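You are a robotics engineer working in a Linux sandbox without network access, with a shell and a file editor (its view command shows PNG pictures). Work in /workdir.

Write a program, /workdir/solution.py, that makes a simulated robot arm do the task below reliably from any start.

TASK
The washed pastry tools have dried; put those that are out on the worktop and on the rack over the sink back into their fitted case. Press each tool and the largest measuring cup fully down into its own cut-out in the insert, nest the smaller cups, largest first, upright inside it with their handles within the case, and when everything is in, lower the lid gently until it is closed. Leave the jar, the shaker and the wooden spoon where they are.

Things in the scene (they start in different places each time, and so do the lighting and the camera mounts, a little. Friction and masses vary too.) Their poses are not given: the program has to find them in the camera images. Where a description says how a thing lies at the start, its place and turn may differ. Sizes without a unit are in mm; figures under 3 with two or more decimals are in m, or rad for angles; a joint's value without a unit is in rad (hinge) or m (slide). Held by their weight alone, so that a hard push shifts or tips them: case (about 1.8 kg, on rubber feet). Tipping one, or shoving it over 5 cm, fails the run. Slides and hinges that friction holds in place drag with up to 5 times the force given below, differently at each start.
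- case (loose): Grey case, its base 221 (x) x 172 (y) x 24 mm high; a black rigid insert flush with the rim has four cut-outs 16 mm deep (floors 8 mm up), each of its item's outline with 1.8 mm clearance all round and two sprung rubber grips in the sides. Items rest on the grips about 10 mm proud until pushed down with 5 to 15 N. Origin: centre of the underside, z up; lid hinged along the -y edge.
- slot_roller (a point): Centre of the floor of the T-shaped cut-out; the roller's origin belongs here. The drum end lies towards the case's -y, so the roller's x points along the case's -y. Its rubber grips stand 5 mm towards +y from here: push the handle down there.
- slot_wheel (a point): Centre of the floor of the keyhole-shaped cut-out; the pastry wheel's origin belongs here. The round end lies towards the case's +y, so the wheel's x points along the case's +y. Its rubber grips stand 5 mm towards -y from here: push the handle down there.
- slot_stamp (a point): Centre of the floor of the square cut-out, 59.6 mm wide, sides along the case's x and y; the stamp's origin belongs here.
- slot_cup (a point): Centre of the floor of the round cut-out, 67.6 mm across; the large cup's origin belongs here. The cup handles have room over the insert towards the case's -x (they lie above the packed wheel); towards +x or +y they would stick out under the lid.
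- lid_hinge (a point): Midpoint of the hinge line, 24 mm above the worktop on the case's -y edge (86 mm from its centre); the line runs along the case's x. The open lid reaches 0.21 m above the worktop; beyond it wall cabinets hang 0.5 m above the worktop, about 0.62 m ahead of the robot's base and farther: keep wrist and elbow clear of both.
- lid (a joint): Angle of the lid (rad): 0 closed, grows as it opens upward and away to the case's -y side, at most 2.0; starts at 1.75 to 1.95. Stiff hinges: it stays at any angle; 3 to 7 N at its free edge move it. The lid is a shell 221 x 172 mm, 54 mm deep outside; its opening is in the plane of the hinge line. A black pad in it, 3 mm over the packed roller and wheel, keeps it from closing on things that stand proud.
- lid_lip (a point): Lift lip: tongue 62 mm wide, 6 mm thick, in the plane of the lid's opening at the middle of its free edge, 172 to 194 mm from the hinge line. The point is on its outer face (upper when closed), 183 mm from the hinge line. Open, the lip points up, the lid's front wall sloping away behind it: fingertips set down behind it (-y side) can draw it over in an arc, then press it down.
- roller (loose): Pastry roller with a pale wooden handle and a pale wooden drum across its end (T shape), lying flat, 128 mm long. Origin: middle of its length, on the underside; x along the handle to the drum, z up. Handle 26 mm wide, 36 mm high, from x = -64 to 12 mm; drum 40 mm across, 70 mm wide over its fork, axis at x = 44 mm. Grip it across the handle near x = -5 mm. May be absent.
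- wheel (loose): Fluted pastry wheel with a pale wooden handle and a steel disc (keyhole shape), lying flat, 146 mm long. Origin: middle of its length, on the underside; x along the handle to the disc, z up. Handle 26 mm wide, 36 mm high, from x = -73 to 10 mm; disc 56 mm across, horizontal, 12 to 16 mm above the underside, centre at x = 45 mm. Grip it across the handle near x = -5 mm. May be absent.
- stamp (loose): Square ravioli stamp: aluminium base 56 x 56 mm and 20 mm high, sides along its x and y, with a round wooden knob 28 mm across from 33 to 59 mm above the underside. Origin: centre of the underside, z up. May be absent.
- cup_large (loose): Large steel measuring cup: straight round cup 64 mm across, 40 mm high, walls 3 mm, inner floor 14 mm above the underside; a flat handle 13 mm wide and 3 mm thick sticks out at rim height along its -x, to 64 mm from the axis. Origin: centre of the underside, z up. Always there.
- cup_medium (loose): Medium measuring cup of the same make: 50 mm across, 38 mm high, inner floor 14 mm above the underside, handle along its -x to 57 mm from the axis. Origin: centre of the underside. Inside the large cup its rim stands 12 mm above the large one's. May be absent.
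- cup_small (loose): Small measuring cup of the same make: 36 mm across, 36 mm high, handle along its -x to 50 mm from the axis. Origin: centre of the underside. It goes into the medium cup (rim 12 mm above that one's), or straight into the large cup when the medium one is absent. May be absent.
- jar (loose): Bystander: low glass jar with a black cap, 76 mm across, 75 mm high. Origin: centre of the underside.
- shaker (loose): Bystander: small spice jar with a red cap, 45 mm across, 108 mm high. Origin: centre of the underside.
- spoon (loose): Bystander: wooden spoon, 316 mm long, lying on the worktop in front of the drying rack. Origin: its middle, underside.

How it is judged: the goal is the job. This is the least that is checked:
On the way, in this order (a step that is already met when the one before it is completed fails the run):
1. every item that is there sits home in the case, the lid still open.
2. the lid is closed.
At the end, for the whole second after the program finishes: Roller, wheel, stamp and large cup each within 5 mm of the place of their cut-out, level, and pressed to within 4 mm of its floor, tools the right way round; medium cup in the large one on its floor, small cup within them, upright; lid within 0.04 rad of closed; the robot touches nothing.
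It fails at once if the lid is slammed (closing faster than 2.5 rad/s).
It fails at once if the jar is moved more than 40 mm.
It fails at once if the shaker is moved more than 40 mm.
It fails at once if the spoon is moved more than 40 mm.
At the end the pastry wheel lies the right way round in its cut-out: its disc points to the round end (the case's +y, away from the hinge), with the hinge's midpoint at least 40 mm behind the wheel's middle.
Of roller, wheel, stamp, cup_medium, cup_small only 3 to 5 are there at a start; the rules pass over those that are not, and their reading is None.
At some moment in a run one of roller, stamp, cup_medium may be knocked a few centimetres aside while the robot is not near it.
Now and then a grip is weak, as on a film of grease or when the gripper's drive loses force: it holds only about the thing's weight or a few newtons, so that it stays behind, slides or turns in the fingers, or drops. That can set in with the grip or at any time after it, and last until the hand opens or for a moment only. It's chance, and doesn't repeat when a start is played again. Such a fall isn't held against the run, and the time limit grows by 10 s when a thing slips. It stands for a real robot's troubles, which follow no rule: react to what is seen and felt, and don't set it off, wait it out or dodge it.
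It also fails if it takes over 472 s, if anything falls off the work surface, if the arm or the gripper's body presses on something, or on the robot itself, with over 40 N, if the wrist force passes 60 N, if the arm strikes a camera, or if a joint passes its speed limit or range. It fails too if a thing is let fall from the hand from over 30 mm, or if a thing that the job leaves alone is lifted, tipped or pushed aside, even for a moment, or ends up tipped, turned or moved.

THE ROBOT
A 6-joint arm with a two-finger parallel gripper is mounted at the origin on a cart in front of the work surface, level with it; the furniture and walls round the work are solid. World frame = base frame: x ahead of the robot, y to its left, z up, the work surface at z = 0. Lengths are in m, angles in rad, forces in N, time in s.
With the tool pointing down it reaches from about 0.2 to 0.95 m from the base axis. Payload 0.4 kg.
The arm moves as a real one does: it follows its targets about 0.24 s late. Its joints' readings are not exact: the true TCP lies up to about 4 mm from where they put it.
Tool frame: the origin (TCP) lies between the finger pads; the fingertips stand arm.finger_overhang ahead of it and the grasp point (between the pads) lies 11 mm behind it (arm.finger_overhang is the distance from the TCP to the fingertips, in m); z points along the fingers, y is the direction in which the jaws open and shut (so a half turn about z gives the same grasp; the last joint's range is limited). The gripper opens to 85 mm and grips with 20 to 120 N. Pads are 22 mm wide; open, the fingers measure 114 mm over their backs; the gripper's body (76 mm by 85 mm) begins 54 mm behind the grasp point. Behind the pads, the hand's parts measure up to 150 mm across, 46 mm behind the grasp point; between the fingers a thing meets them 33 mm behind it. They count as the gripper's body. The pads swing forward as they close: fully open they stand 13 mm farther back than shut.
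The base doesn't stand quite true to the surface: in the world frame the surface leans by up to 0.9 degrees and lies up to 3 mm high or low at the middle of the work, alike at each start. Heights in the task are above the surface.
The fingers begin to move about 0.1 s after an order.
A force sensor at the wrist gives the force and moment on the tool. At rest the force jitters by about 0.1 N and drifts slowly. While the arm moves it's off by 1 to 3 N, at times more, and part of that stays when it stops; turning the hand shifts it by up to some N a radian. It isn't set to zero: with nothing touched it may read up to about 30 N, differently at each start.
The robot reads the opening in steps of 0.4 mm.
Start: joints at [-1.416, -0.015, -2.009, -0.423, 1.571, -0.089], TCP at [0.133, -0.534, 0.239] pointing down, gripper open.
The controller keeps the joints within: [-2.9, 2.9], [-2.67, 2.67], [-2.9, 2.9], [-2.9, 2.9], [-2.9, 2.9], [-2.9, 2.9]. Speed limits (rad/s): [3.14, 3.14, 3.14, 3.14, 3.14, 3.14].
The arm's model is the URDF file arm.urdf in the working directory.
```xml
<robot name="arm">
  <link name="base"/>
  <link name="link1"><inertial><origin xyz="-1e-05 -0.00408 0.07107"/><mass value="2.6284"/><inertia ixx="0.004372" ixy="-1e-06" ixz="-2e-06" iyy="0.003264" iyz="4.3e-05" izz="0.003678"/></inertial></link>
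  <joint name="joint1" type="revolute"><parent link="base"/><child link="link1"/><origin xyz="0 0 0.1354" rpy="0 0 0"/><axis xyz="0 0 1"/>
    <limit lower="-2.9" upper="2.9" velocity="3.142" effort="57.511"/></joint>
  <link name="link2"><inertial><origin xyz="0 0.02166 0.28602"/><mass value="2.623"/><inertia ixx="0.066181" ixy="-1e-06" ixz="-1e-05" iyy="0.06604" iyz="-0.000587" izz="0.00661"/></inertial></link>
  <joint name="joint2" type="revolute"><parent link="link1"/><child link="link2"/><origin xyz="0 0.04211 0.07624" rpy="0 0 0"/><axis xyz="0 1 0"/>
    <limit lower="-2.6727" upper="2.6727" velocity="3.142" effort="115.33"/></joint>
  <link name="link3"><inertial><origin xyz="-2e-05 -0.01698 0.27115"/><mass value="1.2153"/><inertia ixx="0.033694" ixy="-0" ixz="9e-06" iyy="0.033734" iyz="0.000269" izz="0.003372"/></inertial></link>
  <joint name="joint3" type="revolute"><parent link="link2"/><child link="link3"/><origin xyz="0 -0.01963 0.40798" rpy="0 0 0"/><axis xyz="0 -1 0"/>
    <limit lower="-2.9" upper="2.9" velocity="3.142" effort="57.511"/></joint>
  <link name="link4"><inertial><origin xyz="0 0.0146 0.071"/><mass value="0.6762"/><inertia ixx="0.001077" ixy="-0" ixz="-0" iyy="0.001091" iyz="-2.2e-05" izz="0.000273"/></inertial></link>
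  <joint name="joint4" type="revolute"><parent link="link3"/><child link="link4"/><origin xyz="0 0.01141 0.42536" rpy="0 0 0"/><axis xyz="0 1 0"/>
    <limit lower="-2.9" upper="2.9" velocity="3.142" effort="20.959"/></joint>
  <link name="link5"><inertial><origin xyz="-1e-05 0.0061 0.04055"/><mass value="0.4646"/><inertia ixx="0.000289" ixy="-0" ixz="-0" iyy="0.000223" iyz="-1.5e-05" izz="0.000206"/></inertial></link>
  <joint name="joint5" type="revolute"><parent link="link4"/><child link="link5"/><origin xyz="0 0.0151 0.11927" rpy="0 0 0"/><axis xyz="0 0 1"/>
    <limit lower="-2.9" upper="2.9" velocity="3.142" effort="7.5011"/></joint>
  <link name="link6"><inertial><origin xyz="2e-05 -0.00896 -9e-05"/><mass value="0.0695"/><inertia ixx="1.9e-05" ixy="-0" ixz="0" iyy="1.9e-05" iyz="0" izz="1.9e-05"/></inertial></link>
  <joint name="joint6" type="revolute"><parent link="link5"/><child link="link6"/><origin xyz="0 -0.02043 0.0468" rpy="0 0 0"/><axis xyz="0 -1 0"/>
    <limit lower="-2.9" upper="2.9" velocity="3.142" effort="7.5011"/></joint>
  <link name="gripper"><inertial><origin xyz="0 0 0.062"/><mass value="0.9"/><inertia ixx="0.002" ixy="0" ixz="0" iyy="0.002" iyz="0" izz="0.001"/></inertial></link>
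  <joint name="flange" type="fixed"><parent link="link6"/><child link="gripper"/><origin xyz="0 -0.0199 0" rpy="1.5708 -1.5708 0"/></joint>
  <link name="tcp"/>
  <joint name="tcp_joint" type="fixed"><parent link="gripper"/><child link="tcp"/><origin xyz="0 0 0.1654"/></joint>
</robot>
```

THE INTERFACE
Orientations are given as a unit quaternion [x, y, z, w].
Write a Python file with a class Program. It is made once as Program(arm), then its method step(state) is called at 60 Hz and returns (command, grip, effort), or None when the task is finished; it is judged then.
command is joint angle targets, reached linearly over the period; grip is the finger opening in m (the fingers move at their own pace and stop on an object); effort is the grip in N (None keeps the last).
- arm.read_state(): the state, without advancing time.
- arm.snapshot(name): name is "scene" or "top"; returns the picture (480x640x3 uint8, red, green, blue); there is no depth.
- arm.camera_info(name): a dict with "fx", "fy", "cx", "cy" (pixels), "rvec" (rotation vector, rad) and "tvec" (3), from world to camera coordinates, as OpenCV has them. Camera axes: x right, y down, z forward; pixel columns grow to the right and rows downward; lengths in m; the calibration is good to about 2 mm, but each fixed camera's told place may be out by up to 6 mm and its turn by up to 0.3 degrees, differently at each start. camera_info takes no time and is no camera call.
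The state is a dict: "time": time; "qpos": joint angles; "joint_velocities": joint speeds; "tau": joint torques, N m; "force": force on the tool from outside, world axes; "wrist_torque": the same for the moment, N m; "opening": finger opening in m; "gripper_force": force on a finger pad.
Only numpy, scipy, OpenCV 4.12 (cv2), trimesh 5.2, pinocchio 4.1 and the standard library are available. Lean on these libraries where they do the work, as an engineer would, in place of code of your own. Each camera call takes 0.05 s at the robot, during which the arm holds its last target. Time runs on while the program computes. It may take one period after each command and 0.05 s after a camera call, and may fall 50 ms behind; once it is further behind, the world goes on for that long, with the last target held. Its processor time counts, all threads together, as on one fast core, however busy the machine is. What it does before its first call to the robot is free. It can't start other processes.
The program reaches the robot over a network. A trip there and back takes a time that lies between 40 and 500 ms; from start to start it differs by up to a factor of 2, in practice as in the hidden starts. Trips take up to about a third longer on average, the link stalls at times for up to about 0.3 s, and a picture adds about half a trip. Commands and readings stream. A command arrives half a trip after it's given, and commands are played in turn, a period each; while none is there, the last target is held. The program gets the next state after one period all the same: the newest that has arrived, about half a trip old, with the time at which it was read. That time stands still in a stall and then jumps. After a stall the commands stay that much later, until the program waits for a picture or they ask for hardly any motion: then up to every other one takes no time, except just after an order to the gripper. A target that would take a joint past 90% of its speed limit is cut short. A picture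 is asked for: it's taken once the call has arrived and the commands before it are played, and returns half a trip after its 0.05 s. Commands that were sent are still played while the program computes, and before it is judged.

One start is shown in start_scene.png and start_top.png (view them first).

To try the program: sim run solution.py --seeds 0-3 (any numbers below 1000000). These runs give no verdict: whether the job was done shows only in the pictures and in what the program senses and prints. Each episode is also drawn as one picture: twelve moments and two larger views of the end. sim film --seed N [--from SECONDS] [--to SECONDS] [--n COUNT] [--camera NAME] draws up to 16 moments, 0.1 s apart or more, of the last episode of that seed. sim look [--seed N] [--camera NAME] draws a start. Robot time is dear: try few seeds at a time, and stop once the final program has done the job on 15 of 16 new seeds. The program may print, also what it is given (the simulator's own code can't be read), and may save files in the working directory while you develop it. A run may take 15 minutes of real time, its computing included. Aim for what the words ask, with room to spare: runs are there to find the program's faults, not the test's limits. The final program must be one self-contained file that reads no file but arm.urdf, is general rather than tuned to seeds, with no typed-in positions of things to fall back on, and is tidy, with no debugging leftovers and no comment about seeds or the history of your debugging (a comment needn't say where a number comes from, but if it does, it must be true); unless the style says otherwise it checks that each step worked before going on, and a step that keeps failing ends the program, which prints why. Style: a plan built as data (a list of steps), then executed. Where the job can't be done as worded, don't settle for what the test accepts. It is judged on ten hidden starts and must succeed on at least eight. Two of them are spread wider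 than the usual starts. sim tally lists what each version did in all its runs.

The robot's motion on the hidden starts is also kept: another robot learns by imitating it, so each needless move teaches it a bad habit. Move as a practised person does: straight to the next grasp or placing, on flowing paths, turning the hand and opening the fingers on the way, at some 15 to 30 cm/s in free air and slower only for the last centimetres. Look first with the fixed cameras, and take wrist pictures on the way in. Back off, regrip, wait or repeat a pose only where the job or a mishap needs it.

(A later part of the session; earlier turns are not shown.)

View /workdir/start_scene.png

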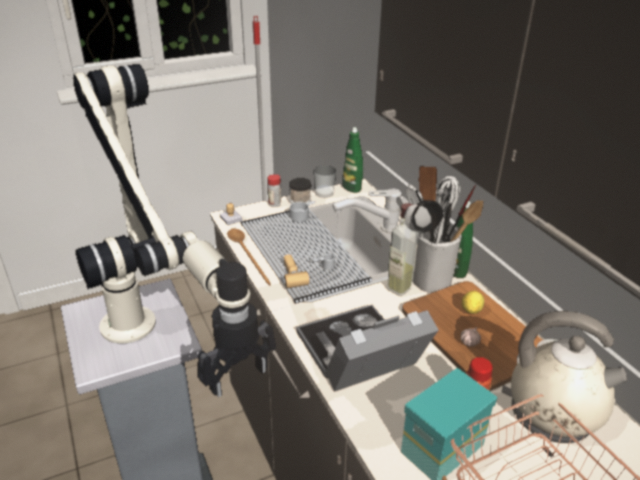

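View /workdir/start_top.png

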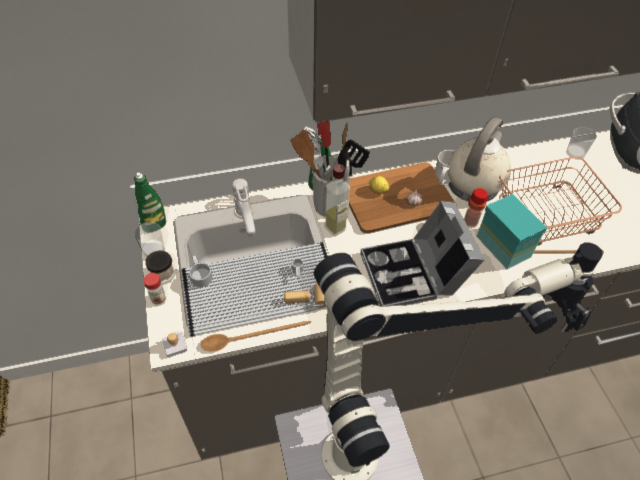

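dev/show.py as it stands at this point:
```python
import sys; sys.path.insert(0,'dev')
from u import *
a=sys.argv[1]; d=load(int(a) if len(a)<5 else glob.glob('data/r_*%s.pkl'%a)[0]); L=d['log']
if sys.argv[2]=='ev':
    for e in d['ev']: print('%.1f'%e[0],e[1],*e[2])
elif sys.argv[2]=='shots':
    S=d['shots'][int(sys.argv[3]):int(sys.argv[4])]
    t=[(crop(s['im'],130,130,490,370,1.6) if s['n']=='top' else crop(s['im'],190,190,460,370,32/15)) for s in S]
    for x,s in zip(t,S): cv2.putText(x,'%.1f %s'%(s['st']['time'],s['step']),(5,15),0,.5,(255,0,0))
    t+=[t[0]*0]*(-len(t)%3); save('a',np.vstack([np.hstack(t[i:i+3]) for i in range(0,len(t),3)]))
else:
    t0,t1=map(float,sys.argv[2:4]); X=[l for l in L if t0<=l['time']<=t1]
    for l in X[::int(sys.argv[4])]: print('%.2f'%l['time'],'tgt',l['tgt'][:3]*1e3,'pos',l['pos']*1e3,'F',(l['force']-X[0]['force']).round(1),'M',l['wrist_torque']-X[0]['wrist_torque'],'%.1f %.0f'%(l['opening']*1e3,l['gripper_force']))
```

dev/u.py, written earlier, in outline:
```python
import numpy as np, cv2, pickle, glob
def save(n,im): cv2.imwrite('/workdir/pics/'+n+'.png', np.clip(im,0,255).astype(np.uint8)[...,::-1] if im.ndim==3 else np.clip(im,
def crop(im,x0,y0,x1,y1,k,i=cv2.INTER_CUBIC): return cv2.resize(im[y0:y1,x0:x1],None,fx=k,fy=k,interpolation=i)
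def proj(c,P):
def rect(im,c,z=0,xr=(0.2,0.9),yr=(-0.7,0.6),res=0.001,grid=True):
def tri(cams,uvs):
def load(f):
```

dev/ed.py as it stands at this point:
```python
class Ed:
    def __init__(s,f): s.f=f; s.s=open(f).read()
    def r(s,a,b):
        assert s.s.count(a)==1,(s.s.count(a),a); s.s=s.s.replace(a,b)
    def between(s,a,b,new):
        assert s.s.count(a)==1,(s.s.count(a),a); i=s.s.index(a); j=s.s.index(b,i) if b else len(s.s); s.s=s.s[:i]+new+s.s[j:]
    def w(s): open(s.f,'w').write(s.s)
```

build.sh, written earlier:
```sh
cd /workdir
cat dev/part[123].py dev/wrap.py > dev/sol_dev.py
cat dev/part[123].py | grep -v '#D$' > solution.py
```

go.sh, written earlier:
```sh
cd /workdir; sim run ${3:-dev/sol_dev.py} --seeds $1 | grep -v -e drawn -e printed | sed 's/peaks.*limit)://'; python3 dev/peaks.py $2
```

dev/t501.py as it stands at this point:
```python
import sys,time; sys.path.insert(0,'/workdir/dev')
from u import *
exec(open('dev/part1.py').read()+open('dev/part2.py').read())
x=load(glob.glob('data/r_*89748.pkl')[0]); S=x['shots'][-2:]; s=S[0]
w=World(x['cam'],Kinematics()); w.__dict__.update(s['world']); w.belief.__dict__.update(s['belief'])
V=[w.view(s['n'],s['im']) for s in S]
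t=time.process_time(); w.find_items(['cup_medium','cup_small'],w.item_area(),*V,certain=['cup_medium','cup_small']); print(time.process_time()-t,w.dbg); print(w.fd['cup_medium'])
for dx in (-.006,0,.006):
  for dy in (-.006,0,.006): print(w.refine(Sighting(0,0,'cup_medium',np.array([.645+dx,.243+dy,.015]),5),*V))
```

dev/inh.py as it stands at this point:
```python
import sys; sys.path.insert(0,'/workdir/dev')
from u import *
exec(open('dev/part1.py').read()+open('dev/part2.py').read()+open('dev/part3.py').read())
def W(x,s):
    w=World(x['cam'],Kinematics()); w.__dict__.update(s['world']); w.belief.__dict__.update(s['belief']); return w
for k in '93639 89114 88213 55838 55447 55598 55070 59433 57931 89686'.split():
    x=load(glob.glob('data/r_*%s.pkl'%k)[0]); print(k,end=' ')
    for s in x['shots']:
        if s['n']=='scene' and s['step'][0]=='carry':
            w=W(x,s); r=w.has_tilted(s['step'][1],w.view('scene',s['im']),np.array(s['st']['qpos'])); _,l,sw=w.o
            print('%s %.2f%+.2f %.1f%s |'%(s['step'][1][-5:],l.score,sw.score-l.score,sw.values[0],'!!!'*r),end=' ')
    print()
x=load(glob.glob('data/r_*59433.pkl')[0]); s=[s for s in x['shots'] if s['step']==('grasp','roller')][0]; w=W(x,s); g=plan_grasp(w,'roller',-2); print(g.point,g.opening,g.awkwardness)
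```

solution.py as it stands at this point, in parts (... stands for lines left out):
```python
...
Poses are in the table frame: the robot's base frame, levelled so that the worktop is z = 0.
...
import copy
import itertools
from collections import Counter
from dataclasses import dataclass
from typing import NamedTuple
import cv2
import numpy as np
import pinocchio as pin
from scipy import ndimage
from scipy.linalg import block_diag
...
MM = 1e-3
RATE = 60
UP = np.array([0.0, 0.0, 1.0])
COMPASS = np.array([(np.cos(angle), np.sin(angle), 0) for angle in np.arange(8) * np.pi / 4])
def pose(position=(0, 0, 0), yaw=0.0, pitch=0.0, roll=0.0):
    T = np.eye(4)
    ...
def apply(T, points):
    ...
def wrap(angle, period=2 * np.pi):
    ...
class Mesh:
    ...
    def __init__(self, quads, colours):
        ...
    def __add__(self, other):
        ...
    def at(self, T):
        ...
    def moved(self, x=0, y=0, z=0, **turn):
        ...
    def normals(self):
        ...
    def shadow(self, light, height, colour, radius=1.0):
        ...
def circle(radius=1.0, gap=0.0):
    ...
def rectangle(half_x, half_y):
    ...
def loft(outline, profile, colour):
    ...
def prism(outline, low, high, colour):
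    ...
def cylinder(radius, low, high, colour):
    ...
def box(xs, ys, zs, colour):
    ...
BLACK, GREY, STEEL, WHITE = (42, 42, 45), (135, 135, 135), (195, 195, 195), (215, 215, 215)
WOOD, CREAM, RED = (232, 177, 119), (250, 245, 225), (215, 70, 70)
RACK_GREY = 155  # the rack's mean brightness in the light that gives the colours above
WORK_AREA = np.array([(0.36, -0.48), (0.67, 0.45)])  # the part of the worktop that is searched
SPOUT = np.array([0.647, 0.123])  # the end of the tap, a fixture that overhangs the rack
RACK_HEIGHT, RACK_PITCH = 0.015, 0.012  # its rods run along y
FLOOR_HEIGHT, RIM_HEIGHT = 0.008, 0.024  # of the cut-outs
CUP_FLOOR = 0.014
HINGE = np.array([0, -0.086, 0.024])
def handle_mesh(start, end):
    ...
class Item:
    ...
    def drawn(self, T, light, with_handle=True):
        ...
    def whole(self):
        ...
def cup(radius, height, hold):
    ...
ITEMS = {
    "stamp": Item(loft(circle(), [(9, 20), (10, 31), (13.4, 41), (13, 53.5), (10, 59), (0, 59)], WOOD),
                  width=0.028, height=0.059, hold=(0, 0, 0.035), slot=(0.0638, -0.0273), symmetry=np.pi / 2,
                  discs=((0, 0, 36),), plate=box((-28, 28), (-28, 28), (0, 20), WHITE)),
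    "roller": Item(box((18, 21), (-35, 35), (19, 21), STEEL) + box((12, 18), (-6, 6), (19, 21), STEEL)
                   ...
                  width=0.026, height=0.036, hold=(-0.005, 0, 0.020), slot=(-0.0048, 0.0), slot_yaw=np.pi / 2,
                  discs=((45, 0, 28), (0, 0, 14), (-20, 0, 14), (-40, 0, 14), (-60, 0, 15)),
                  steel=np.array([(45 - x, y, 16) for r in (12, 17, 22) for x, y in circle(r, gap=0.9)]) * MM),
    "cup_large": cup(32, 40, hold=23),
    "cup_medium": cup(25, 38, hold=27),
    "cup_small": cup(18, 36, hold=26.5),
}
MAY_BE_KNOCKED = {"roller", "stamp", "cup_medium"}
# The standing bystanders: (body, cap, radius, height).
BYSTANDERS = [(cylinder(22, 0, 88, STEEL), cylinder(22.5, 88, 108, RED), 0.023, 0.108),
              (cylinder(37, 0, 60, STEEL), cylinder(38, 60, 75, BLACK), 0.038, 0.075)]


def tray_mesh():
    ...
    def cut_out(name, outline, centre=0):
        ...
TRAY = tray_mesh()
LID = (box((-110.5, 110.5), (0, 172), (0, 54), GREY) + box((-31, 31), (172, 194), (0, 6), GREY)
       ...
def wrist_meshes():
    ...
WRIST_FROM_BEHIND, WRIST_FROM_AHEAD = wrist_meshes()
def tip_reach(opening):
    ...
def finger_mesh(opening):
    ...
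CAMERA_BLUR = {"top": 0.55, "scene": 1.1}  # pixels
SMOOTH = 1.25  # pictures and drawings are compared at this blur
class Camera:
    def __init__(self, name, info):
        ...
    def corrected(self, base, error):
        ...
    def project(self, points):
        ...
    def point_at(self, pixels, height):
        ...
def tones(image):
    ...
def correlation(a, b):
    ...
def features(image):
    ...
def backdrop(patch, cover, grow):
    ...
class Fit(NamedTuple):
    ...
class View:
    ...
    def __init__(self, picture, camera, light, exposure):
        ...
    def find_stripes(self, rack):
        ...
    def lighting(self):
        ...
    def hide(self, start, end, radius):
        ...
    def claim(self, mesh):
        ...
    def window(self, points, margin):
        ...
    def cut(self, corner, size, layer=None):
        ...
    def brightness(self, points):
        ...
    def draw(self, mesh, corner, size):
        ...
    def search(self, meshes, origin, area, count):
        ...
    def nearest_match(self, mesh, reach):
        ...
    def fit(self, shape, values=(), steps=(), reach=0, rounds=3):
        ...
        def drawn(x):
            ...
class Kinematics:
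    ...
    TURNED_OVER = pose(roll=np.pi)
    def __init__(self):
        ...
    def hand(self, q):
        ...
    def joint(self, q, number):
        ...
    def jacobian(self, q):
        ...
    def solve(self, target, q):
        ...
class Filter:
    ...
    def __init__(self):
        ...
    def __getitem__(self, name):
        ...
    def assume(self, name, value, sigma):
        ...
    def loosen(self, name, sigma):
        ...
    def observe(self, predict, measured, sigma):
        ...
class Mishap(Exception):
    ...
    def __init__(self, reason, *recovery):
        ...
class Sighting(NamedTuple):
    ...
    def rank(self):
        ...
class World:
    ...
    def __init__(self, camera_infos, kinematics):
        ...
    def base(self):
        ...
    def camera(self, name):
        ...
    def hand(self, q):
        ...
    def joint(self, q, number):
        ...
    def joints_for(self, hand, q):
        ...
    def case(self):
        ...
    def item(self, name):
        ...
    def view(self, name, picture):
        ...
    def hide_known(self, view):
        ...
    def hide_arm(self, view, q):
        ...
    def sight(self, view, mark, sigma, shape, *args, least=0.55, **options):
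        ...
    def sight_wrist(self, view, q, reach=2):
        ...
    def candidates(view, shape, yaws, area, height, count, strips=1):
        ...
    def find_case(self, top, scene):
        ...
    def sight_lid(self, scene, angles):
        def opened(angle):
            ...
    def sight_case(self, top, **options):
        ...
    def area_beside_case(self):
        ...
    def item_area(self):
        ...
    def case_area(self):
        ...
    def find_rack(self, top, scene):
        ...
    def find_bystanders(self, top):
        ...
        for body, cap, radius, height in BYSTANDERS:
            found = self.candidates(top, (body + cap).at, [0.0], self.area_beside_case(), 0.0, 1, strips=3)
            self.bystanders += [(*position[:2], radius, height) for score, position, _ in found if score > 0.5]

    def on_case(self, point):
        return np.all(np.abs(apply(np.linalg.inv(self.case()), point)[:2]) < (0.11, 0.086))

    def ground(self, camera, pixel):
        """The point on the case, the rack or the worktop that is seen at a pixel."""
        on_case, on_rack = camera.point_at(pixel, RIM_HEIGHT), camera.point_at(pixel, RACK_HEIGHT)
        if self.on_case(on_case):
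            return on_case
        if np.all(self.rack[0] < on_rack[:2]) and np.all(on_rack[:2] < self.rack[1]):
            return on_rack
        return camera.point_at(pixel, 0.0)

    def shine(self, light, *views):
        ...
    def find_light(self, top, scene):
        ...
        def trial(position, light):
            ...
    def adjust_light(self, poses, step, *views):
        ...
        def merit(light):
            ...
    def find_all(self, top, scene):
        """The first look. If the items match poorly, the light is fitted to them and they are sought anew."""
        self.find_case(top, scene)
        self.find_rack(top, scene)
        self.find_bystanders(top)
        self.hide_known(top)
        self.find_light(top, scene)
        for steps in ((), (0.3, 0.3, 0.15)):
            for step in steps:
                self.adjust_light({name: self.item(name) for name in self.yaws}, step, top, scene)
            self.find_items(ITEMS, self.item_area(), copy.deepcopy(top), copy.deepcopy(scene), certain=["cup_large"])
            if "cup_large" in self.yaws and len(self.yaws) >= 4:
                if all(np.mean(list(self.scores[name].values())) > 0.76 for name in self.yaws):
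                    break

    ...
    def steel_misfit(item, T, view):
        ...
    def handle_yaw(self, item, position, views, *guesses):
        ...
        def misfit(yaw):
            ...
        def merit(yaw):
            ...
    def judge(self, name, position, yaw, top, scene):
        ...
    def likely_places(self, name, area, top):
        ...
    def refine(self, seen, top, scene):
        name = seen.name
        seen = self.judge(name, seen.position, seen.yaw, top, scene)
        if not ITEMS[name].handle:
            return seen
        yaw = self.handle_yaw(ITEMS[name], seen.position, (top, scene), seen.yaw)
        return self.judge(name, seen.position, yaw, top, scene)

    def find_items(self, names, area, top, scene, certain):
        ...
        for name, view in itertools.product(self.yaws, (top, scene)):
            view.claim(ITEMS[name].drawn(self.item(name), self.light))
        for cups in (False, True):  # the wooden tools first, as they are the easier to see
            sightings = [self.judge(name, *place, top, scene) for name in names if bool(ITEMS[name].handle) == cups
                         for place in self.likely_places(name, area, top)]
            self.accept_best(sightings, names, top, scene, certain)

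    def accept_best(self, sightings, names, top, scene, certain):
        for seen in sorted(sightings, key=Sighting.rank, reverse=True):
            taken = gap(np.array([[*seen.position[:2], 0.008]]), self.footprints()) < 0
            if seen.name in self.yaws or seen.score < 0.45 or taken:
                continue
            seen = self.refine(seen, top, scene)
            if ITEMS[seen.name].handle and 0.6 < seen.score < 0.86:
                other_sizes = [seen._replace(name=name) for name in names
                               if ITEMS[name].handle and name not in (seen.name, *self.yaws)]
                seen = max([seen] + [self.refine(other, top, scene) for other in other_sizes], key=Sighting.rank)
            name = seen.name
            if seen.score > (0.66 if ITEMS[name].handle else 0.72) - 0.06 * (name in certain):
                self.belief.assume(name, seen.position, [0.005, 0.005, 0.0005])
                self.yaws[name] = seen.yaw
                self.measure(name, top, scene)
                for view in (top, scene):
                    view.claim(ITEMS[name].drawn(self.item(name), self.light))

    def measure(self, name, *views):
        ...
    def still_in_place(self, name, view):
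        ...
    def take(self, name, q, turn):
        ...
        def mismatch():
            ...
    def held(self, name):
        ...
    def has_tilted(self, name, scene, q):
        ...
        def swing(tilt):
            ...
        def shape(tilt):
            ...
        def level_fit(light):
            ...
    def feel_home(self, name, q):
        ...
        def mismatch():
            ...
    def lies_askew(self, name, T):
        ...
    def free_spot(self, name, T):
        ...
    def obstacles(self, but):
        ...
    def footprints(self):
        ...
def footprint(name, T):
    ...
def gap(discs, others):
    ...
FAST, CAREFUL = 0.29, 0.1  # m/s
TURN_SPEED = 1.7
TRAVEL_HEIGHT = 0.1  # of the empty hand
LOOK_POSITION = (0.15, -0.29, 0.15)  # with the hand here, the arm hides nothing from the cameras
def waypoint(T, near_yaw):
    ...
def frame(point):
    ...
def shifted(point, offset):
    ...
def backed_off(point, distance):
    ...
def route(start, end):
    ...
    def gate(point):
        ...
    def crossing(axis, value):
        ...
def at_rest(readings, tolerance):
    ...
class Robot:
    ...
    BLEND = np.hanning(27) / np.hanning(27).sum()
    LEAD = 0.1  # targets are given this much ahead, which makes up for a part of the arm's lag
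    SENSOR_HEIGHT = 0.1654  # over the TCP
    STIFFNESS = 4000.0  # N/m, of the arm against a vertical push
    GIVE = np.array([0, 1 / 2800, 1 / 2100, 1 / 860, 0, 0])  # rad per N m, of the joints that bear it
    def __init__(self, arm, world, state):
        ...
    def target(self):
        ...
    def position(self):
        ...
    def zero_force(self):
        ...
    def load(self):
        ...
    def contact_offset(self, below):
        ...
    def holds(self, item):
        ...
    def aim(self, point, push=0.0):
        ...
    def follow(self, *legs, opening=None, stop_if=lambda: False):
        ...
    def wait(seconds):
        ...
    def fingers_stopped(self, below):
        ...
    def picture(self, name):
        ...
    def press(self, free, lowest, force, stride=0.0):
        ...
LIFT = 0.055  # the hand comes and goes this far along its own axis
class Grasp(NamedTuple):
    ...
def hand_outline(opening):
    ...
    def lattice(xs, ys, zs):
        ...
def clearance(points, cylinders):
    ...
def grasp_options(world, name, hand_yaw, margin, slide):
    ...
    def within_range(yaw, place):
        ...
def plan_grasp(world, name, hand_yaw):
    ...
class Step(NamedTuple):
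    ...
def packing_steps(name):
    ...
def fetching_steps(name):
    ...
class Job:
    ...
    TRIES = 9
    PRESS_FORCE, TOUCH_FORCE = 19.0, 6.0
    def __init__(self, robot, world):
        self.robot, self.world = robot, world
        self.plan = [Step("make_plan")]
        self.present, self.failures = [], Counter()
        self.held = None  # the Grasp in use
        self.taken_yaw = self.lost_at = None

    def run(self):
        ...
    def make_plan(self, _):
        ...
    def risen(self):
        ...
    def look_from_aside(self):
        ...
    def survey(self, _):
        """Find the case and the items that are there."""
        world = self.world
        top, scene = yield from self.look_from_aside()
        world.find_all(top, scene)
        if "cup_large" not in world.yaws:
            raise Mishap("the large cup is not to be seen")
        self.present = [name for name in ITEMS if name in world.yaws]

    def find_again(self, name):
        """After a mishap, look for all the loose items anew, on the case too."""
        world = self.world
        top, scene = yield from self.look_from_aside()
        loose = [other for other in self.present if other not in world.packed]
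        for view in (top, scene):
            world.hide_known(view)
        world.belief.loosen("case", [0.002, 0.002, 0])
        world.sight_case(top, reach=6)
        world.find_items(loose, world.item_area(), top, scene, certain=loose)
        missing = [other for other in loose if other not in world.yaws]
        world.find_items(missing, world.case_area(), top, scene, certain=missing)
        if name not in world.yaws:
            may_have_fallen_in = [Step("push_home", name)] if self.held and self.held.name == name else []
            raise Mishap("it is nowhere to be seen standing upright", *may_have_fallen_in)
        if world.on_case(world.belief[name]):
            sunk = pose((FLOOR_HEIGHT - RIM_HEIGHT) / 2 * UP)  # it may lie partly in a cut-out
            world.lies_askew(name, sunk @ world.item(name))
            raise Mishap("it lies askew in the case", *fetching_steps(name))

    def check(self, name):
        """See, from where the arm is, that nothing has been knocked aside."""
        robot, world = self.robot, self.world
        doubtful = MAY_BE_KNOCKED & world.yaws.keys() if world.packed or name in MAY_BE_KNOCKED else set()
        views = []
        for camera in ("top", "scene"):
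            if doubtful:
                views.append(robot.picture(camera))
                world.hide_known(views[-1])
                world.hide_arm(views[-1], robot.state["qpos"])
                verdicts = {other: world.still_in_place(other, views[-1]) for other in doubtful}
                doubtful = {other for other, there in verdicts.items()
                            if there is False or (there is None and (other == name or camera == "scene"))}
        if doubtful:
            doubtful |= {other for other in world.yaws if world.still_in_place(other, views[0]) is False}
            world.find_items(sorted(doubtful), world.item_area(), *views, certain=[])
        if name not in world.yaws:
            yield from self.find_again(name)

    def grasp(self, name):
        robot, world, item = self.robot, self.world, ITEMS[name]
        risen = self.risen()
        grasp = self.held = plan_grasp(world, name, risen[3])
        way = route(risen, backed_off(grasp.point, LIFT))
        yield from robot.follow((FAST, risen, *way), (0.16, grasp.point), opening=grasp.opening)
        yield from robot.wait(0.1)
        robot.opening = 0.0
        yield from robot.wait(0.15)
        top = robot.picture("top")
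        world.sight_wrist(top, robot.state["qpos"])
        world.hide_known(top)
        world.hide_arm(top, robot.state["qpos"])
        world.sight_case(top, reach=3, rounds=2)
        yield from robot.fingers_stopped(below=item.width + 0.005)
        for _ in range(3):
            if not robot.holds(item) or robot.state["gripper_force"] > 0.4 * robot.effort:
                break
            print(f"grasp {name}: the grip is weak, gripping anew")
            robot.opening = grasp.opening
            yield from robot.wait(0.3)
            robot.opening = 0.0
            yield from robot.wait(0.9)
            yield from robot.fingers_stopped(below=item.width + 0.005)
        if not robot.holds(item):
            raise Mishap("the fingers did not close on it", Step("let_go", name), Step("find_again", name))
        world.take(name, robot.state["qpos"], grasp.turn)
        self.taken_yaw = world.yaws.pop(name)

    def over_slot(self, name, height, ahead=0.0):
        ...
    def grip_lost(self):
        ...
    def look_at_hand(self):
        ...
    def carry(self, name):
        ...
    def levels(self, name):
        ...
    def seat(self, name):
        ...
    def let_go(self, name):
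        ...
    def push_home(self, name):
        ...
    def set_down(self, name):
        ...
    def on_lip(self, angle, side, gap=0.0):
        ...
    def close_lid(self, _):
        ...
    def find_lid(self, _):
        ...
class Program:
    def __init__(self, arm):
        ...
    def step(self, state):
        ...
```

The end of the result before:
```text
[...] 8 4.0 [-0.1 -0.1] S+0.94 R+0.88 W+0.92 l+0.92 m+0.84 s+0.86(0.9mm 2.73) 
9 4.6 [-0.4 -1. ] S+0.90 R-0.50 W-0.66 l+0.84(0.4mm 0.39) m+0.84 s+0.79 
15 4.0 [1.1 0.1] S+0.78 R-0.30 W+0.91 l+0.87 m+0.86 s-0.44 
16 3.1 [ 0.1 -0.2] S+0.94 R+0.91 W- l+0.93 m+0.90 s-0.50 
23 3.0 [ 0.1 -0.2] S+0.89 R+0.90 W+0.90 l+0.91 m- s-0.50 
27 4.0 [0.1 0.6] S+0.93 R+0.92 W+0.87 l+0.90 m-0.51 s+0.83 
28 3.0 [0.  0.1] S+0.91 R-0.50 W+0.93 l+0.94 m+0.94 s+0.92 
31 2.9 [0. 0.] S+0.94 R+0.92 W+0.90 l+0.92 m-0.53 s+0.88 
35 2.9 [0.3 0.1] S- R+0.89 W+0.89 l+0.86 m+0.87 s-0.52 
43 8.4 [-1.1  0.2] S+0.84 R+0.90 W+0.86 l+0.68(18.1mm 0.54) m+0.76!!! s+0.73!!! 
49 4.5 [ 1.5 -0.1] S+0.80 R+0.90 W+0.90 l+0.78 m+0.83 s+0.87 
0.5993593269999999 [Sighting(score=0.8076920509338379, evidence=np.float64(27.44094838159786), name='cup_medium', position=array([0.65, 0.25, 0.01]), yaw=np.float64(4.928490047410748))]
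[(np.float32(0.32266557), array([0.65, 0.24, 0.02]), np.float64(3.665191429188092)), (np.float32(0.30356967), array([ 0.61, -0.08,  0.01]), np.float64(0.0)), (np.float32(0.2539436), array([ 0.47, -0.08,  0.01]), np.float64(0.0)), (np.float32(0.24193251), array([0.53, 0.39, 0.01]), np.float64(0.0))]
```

```bash
cd /workdir && sh dev/build.sh; python3 -m pyflakes solution.py; awk 'length>120' solution.py; md5sum solution.py; for s in 600-603 604-607 608-611 612-615; do sim run solution.py --seeds $s > dev/out.txt; grep -v -e drawn -e printed dev/out.txt | sed 's/peaks.*limit)://'; [ $(grep -c Packed dev/out.txt) = 4 ] || break; done
```

```text
da059ebe522a6b81fc08f03188516eaa  solution.py
seed 600: ran (79.3 s, 2.19 s of it while the program computed)
   {'wrist_N': 29.62, 'joint_speed': 0.56}
    seat stamp: caught on the rim, moving over
    seat wheel: caught on the rim, moving over
    Packed stamp, roller, wheel, cup_large, cup_small; the lid is shut.
seed 601: ran (151.32 s, 8.57 s of it while the program computed)
   {'wrist_N': 32.9, 'joint_speed': 0.55}
    grasp cup_small: the fingers did not close on it
    grasp cup_small: the fingers did not close on it
    grasp cup_small: the fingers did not close on it
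    grasp cup_small: the fingers did not close on it
    grasp cup_small: the fingers did not close on it
    grasp cup_small: the fingers did not close on it
    grasp cup_small: the fingers did not close on it
    grasp cup_small: the fingers did not close on it
    grasp cup_small: the fingers did not close on it
    Giving up after 9 failures with cup_small.
seed 602: ran (67.58 s, 2.64 s of it while the program computed)
   {'wrist_N': 28.9, 'joint_speed': 0.55}
    Packed roller, wheel, cup_large, cup_medium, cup_small; the lid is shut.
seed 603: ran (86.15 s, 2.66 s of it while the program computed)
   {'wrist_N': 33.8, 'joint_speed': 0.57}
    carry wheel: it stayed behind
    Packed stamp, roller, wheel, cup_large, cup_medium, cup_small; the lid is shut.
4 run
```

```bash
cd /workdir && cp pics/film_*_601.png pics/b.png; cat dev/sol_dev.py - > dev/sol_look.py <<'E'

Job.TRIES=1
_mp=Job.make_plan
def _m(s,n):
    _mp(s,n)
    if s.present: s.plan=[Step('grasp','cup_small')]
Job.make_plan=_m
E
sh dev/go.sh 601 1 dev/sol_look.py | cut -c1-400; python3 dev/show.py -1 ev | tail -8 | cut -c1-150;  python3 - <<'E'
import sys; sys.path.insert(0,'/workdir/dev')
from u import *
d=load(-1); S=d['shots']
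save('a',np.hstack([crop(S[0]['im'],125,215,365,365,3),crop(S[1]['im'],200,160,440,310,3)]))
E
```

View /workdir/pics/a.png

View /workdir/pics/b.png

```text
seed 601: ran (13.07 s, 5.07 s of it while the program computed)
   {'wrist_N': 4.95, 'joint_speed': 0.3}
    data/r_17992295337988.pkl
    1.3 case [ 0.527 -0.298 -0.   ] 0.004 1.931 [ 0.625 -0.474] [('roller', 0.9), ('stamp', 0.87), ('cup_large', 0.91), ('cup_medium', 0.87), ('cup_small', 0.71)]
    11.3 MISHAP
    grasp cup_small: the fingers did not close on it
    Giving up after 1 failures with cup_small.
1 run
37988 []
1.3 94 case [ 0.53 -0.3  -0.  ] 0.003955826514824014 1.9311031404272516 [ 0.62 -0.47] [('roller', 0.9), ('stamp', 0.87), ('cup_large', 0.91), ('cup_me
1.3 94 step make_plan None
1.3 94 step grasp cup_small
1.3 94 grasp cup_small [ 0.48 -0.01  0.05 -0.97  0.  ] -2.8376368270749692
10.3 246 wrist top 0.6779036521911621 [-0.46 -0.15]
10.3 246 case 0.9094772934913635 [-0.04  0.14] -0.00215090019542377
11.3 253 gripped 9.975 68.32378506660461
11.3 253 MISHAP
```

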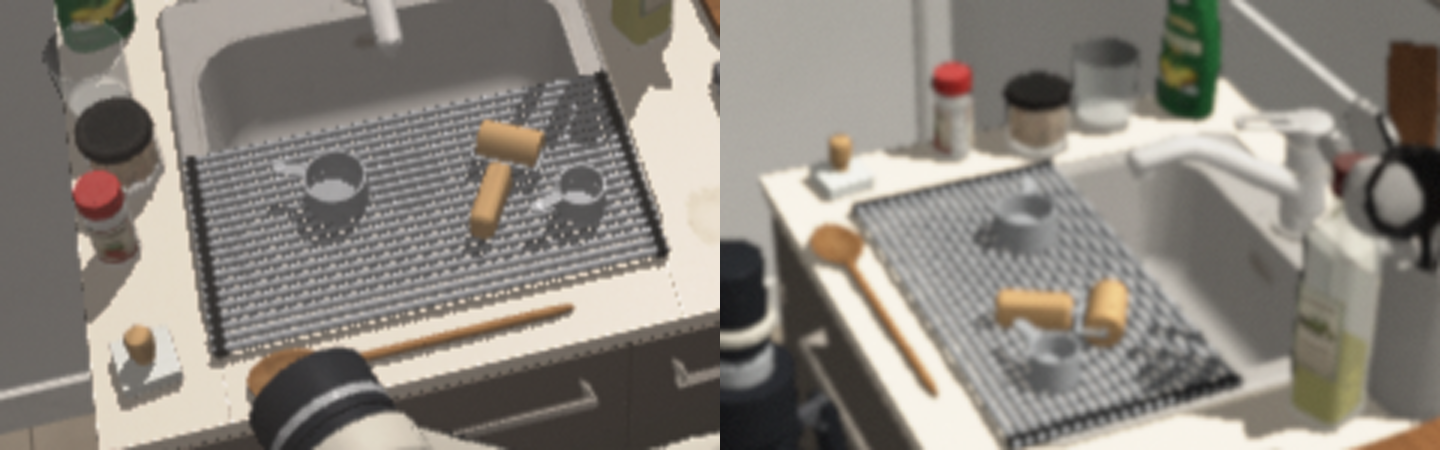

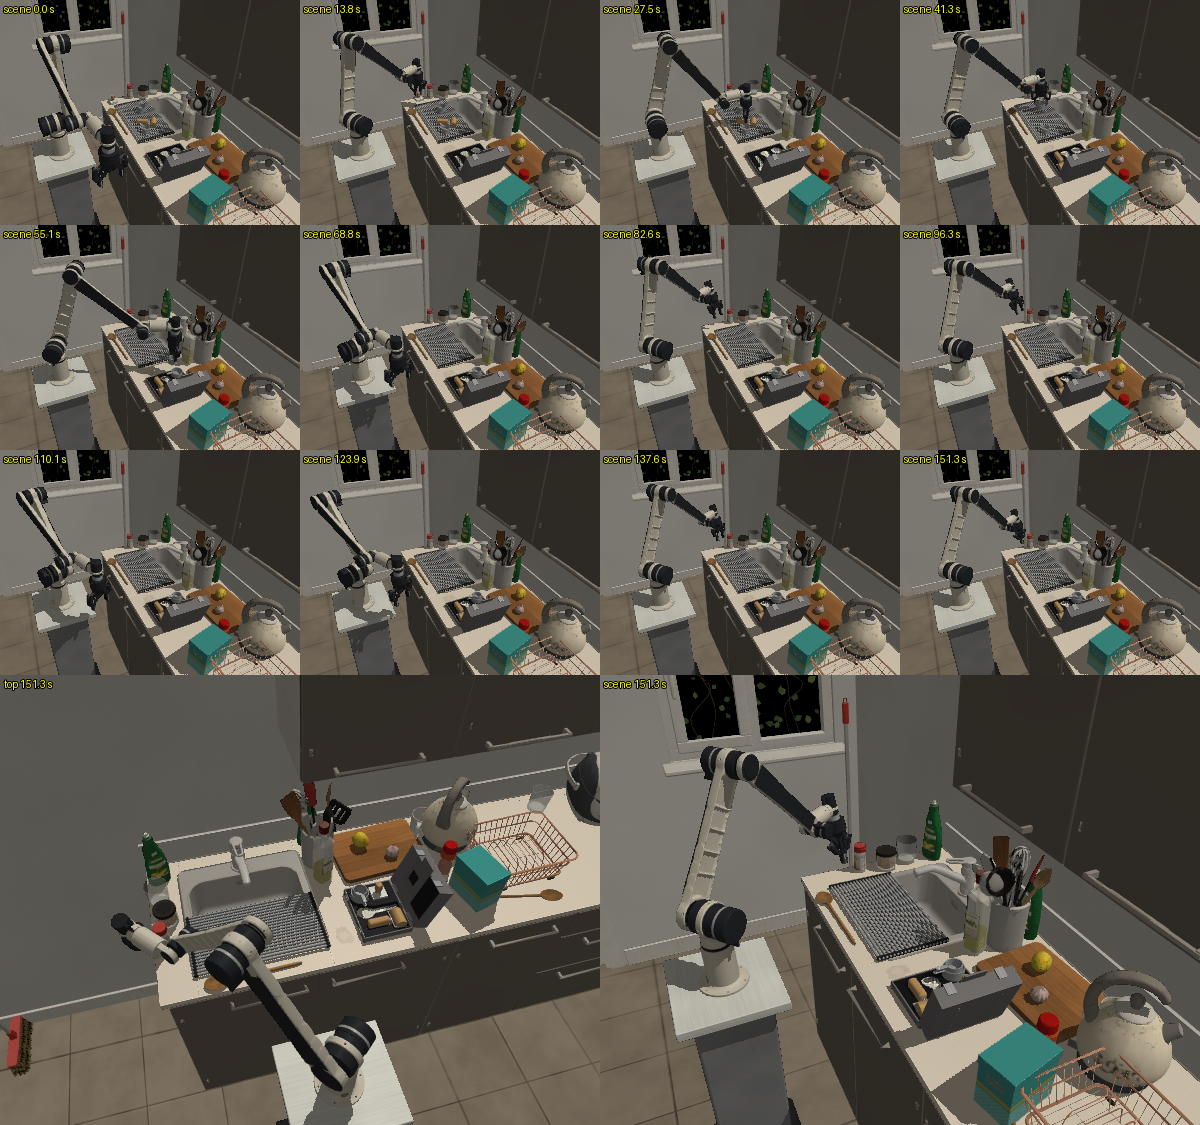

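```bash
cd /workdir && python3 - <<'E'
import sys; sys.path.insert(0,'dev')
from ed import Ed
e=Ed('dev/part2.py')
e.between("            taken = gap","                continue\n            seen = self.refine",'''            if seen.name in self.yaws or seen.score < 0.45 or not self.has_room(seen.position, 0.008):
''')
e.between("            name = seen.name\n            self.dbg.append","                self.belief.assume(name, seen",'''            name, item = seen.name, ITEMS[seen.name]
            self.dbg.append(seen) #D
            least = (0.66 if self.on_rack(seen.position) else 0.76) if item.handle else 0.72
            if seen.score > least - 0.06 * (name in certain) and self.has_room(seen.position, item.width / 2 - 0.005):
''')
e.r('''    def accept_best(self''','''    def has_room(self, position, radius):
        """Whether a disc there would be clear of the things already found."""
        others = np.vstack([self.footprints(), *(bystander[:3] for bystander in self.bystanders)])
        return gap(np.array([[*position[:2], radius]]), others) > 0

    def accept_best(self''')
e.r("        if np.all(self.rack[0] < on_rack[:2]) and np.all(on_rack[:2] < self.rack[1]):","        if self.on_rack(on_rack):")
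e.r('''    def ground(self''','''    def on_rack(self, point):
        return np.all(self.rack[0] < point[:2]) and np.all(point[:2] < self.rack[1])

    def ground(self''')
e.r('''            if "cup_large" in self.yaws and len(self.yaws) >= 4:
                if all(np.mean(list(self.scores[name].values())) > 0.76 for name in self.yaws):
                    break
''','''            if "cup_large" in self.yaws and len(self.yaws) >= FEWEST_ITEMS and not self.poorly_seen():
                break

    def poorly_seen(self):
        return {name for name in self.yaws if np.mean(list(self.scores[name].values())) < 0.77}
''')
e.w()
e=Ed('dev/part1.py'); e.r("MAY_BE_KNOCKED = ","FEWEST_ITEMS = 4\nMAY_BE_KNOCKED = "); e.w()
e=Ed('dev/part3.py')
e.r("        self.held = None  #","        self.unsure = set()  # items so poorly seen that they may not be there at all\n        self.held = None  #")
e.r('''if name in world.yaws]

    def find_again''','''if name in world.yaws]
        self.unsure = world.poorly_seen() - {"cup_large"}

    def find_again''')
e.r("top, scene, certain=loose)","top, scene, certain=set(loose) - self.unsure)")
e.r("if other not in world.yaws]\n        world.find_items(missing","if other not in world.yaws and other not in self.unsure]\n        world.find_items(missing")
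e.r('''        if name not in world.yaws:
            may_have''','''        if name not in world.yaws and name in self.unsure and len(self.present) > FEWEST_ITEMS:
            self.present.remove(name)
            raise Mishap("on a second look, there is none")
        if name not in world.yaws:
            self.unsure.discard(name)
            may_have''')
e.r('''        views = []
        for camera''','''        doubtful |= self.unsure & {name} & world.yaws.keys()
        views = []
        for camera''')
e.r('''        self.taken_yaw = world.yaws.pop(name)
''','''        self.taken_yaw = world.yaws.pop(name)
        self.unsure.discard(name)
''')
e.w()
E
sh dev/build.sh; python3 -m pyflakes solution.py; awk 'length>120' solution.py; echo 37988 >> dev/starts.txt; rm data/starts.pk;  python3 dev/t501.py | head -1;  python3 dev/tperc.py | grep -e '(' -e '!' -e '+0.[67]' -e '-0.[5-9][0-9]' -e '^4[4-9]' -e '^50' -e '^[0-9]* [6-9]\.'; sed -n '/    def accept_best/,/    def measure/p' solution.py
```

```text
0.860147762 [Sighting(score=0.8608950197696686, evidence=np.float64(27.829731794401543), name='cup_small', position=array([0.58, 0.31, 0.01]), yaw=np.float64(1.5723804392264733)), Sighting(score=0.8222836613655091, evidence=np.float64(28.96376258356922), name='cup_medium', position=array([0.65, 0.25, 0.01]), yaw=np.float64(4.9273810080275435))]
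8 3.8 [-0.1 -0.1] S+0.94 R+0.88 W+0.92 l+0.92 m+0.84 s+0.86(0.9mm 2.73) 
9 4.5 [-0.4 -1. ] S+0.90 R-0.50 W-0.66 l+0.84(0.4mm 0.39) m+0.84 s+0.79 
15 4.2 [1.1 0.1] S+0.78 R-0.30 W+0.91 l+0.87 m+0.86 s-0.44 
16 4.0 [ 0.1 -0.2] S+0.94 R+0.91 W- l+0.93 m+0.90 s-0.50 
23 3.8 [ 0.1 -0.2] S+0.89 R+0.90 W+0.90 l+0.91 m- s-0.50 
27 3.7 [0.1 0.6] S+0.93 R+0.92 W+0.87 l+0.90 m-0.51 s+0.83 
28 3.8 [0.  0.1] S+0.91 R-0.50 W+0.93 l+0.94 m+0.94 s+0.92 
31 3.2 [0. 0.] S+0.94 R+0.92 W+0.90 l+0.92 m-0.53 s+0.88 
35 3.9 [0.3 0.1] S- R+0.89 W+0.89 l+0.86 m+0.87 s-0.52 
43 8.4 [-1.1  0.2] S+0.84 R+0.90 W+0.86 l+0.68(18.1mm 0.54) m+0.76!!! s+0.73!!! 
44 3.3 [0. 0.] S- R-0.17 W+0.92 l+0.91 m+0.90 s+0.92 
45 3.6 [0.7 0.4] S+0.89 R-0.39 W+0.94 l+0.91 m- s+0.89 
46 4.1 [0.2 0. ] S+0.91 R+0.87 W+0.90 l+0.93 m+0.89 s+0.91 
47 3.4 [-0.   0.1] S+0.92 R- W+0.86 l+0.94 m+0.94 s+0.92 
48 3.8 [0.1 0.3] S- R+0.90 W+0.90 l+0.90 m+0.88 s+0.90 
49 8.8 [ 1.2 -0.1] S+0.82 R+0.91 W+0.90 l+0.77 m+0.83 s+0.88 
50 4.2 [ 0.5 -0.4] S+0.86 R+0.90 W- l+0.91 m+0.87 s-0.71 
    def accept_best(self, sightings, names, top, scene, certain):
        for seen in sorted(sightings, key=Sighting.rank, reverse=True):
            if seen.name in self.yaws or seen.score < 0.45 or not self.has_room(seen.position, 0.008):
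                continue
            seen = self.refine(seen, top, scene)
            if ITEMS[seen.name].handle and 0.6 < seen.score < 0.86:
                other_sizes = [seen._replace(name=name) for name in names
                               if ITEMS[name].handle and name not in (seen.name, *self.yaws)]
                seen = max([seen] + [self.refine(other, top, scene) for other in other_sizes], key=Sighting.rank)
            name, item = seen.name, ITEMS[seen.name]
            least = (0.66 if self.on_rack(seen.position) else 0.76) if item.handle else 0.72
            if seen.score > least - 0.06 * (name in certain) and self.has_room(seen.position, item.width / 2 - 0.005):
                self.belief.assume(name, seen.position, [0.005, 0.005, 0.0005])
                self.yaws[name] = seen.yaw
                self.measure(name, top, scene)
                for view in (top, scene):
                    view.claim(ITEMS[name].drawn(self.item(name), self.light))

    def measure(self, name, *views):
```

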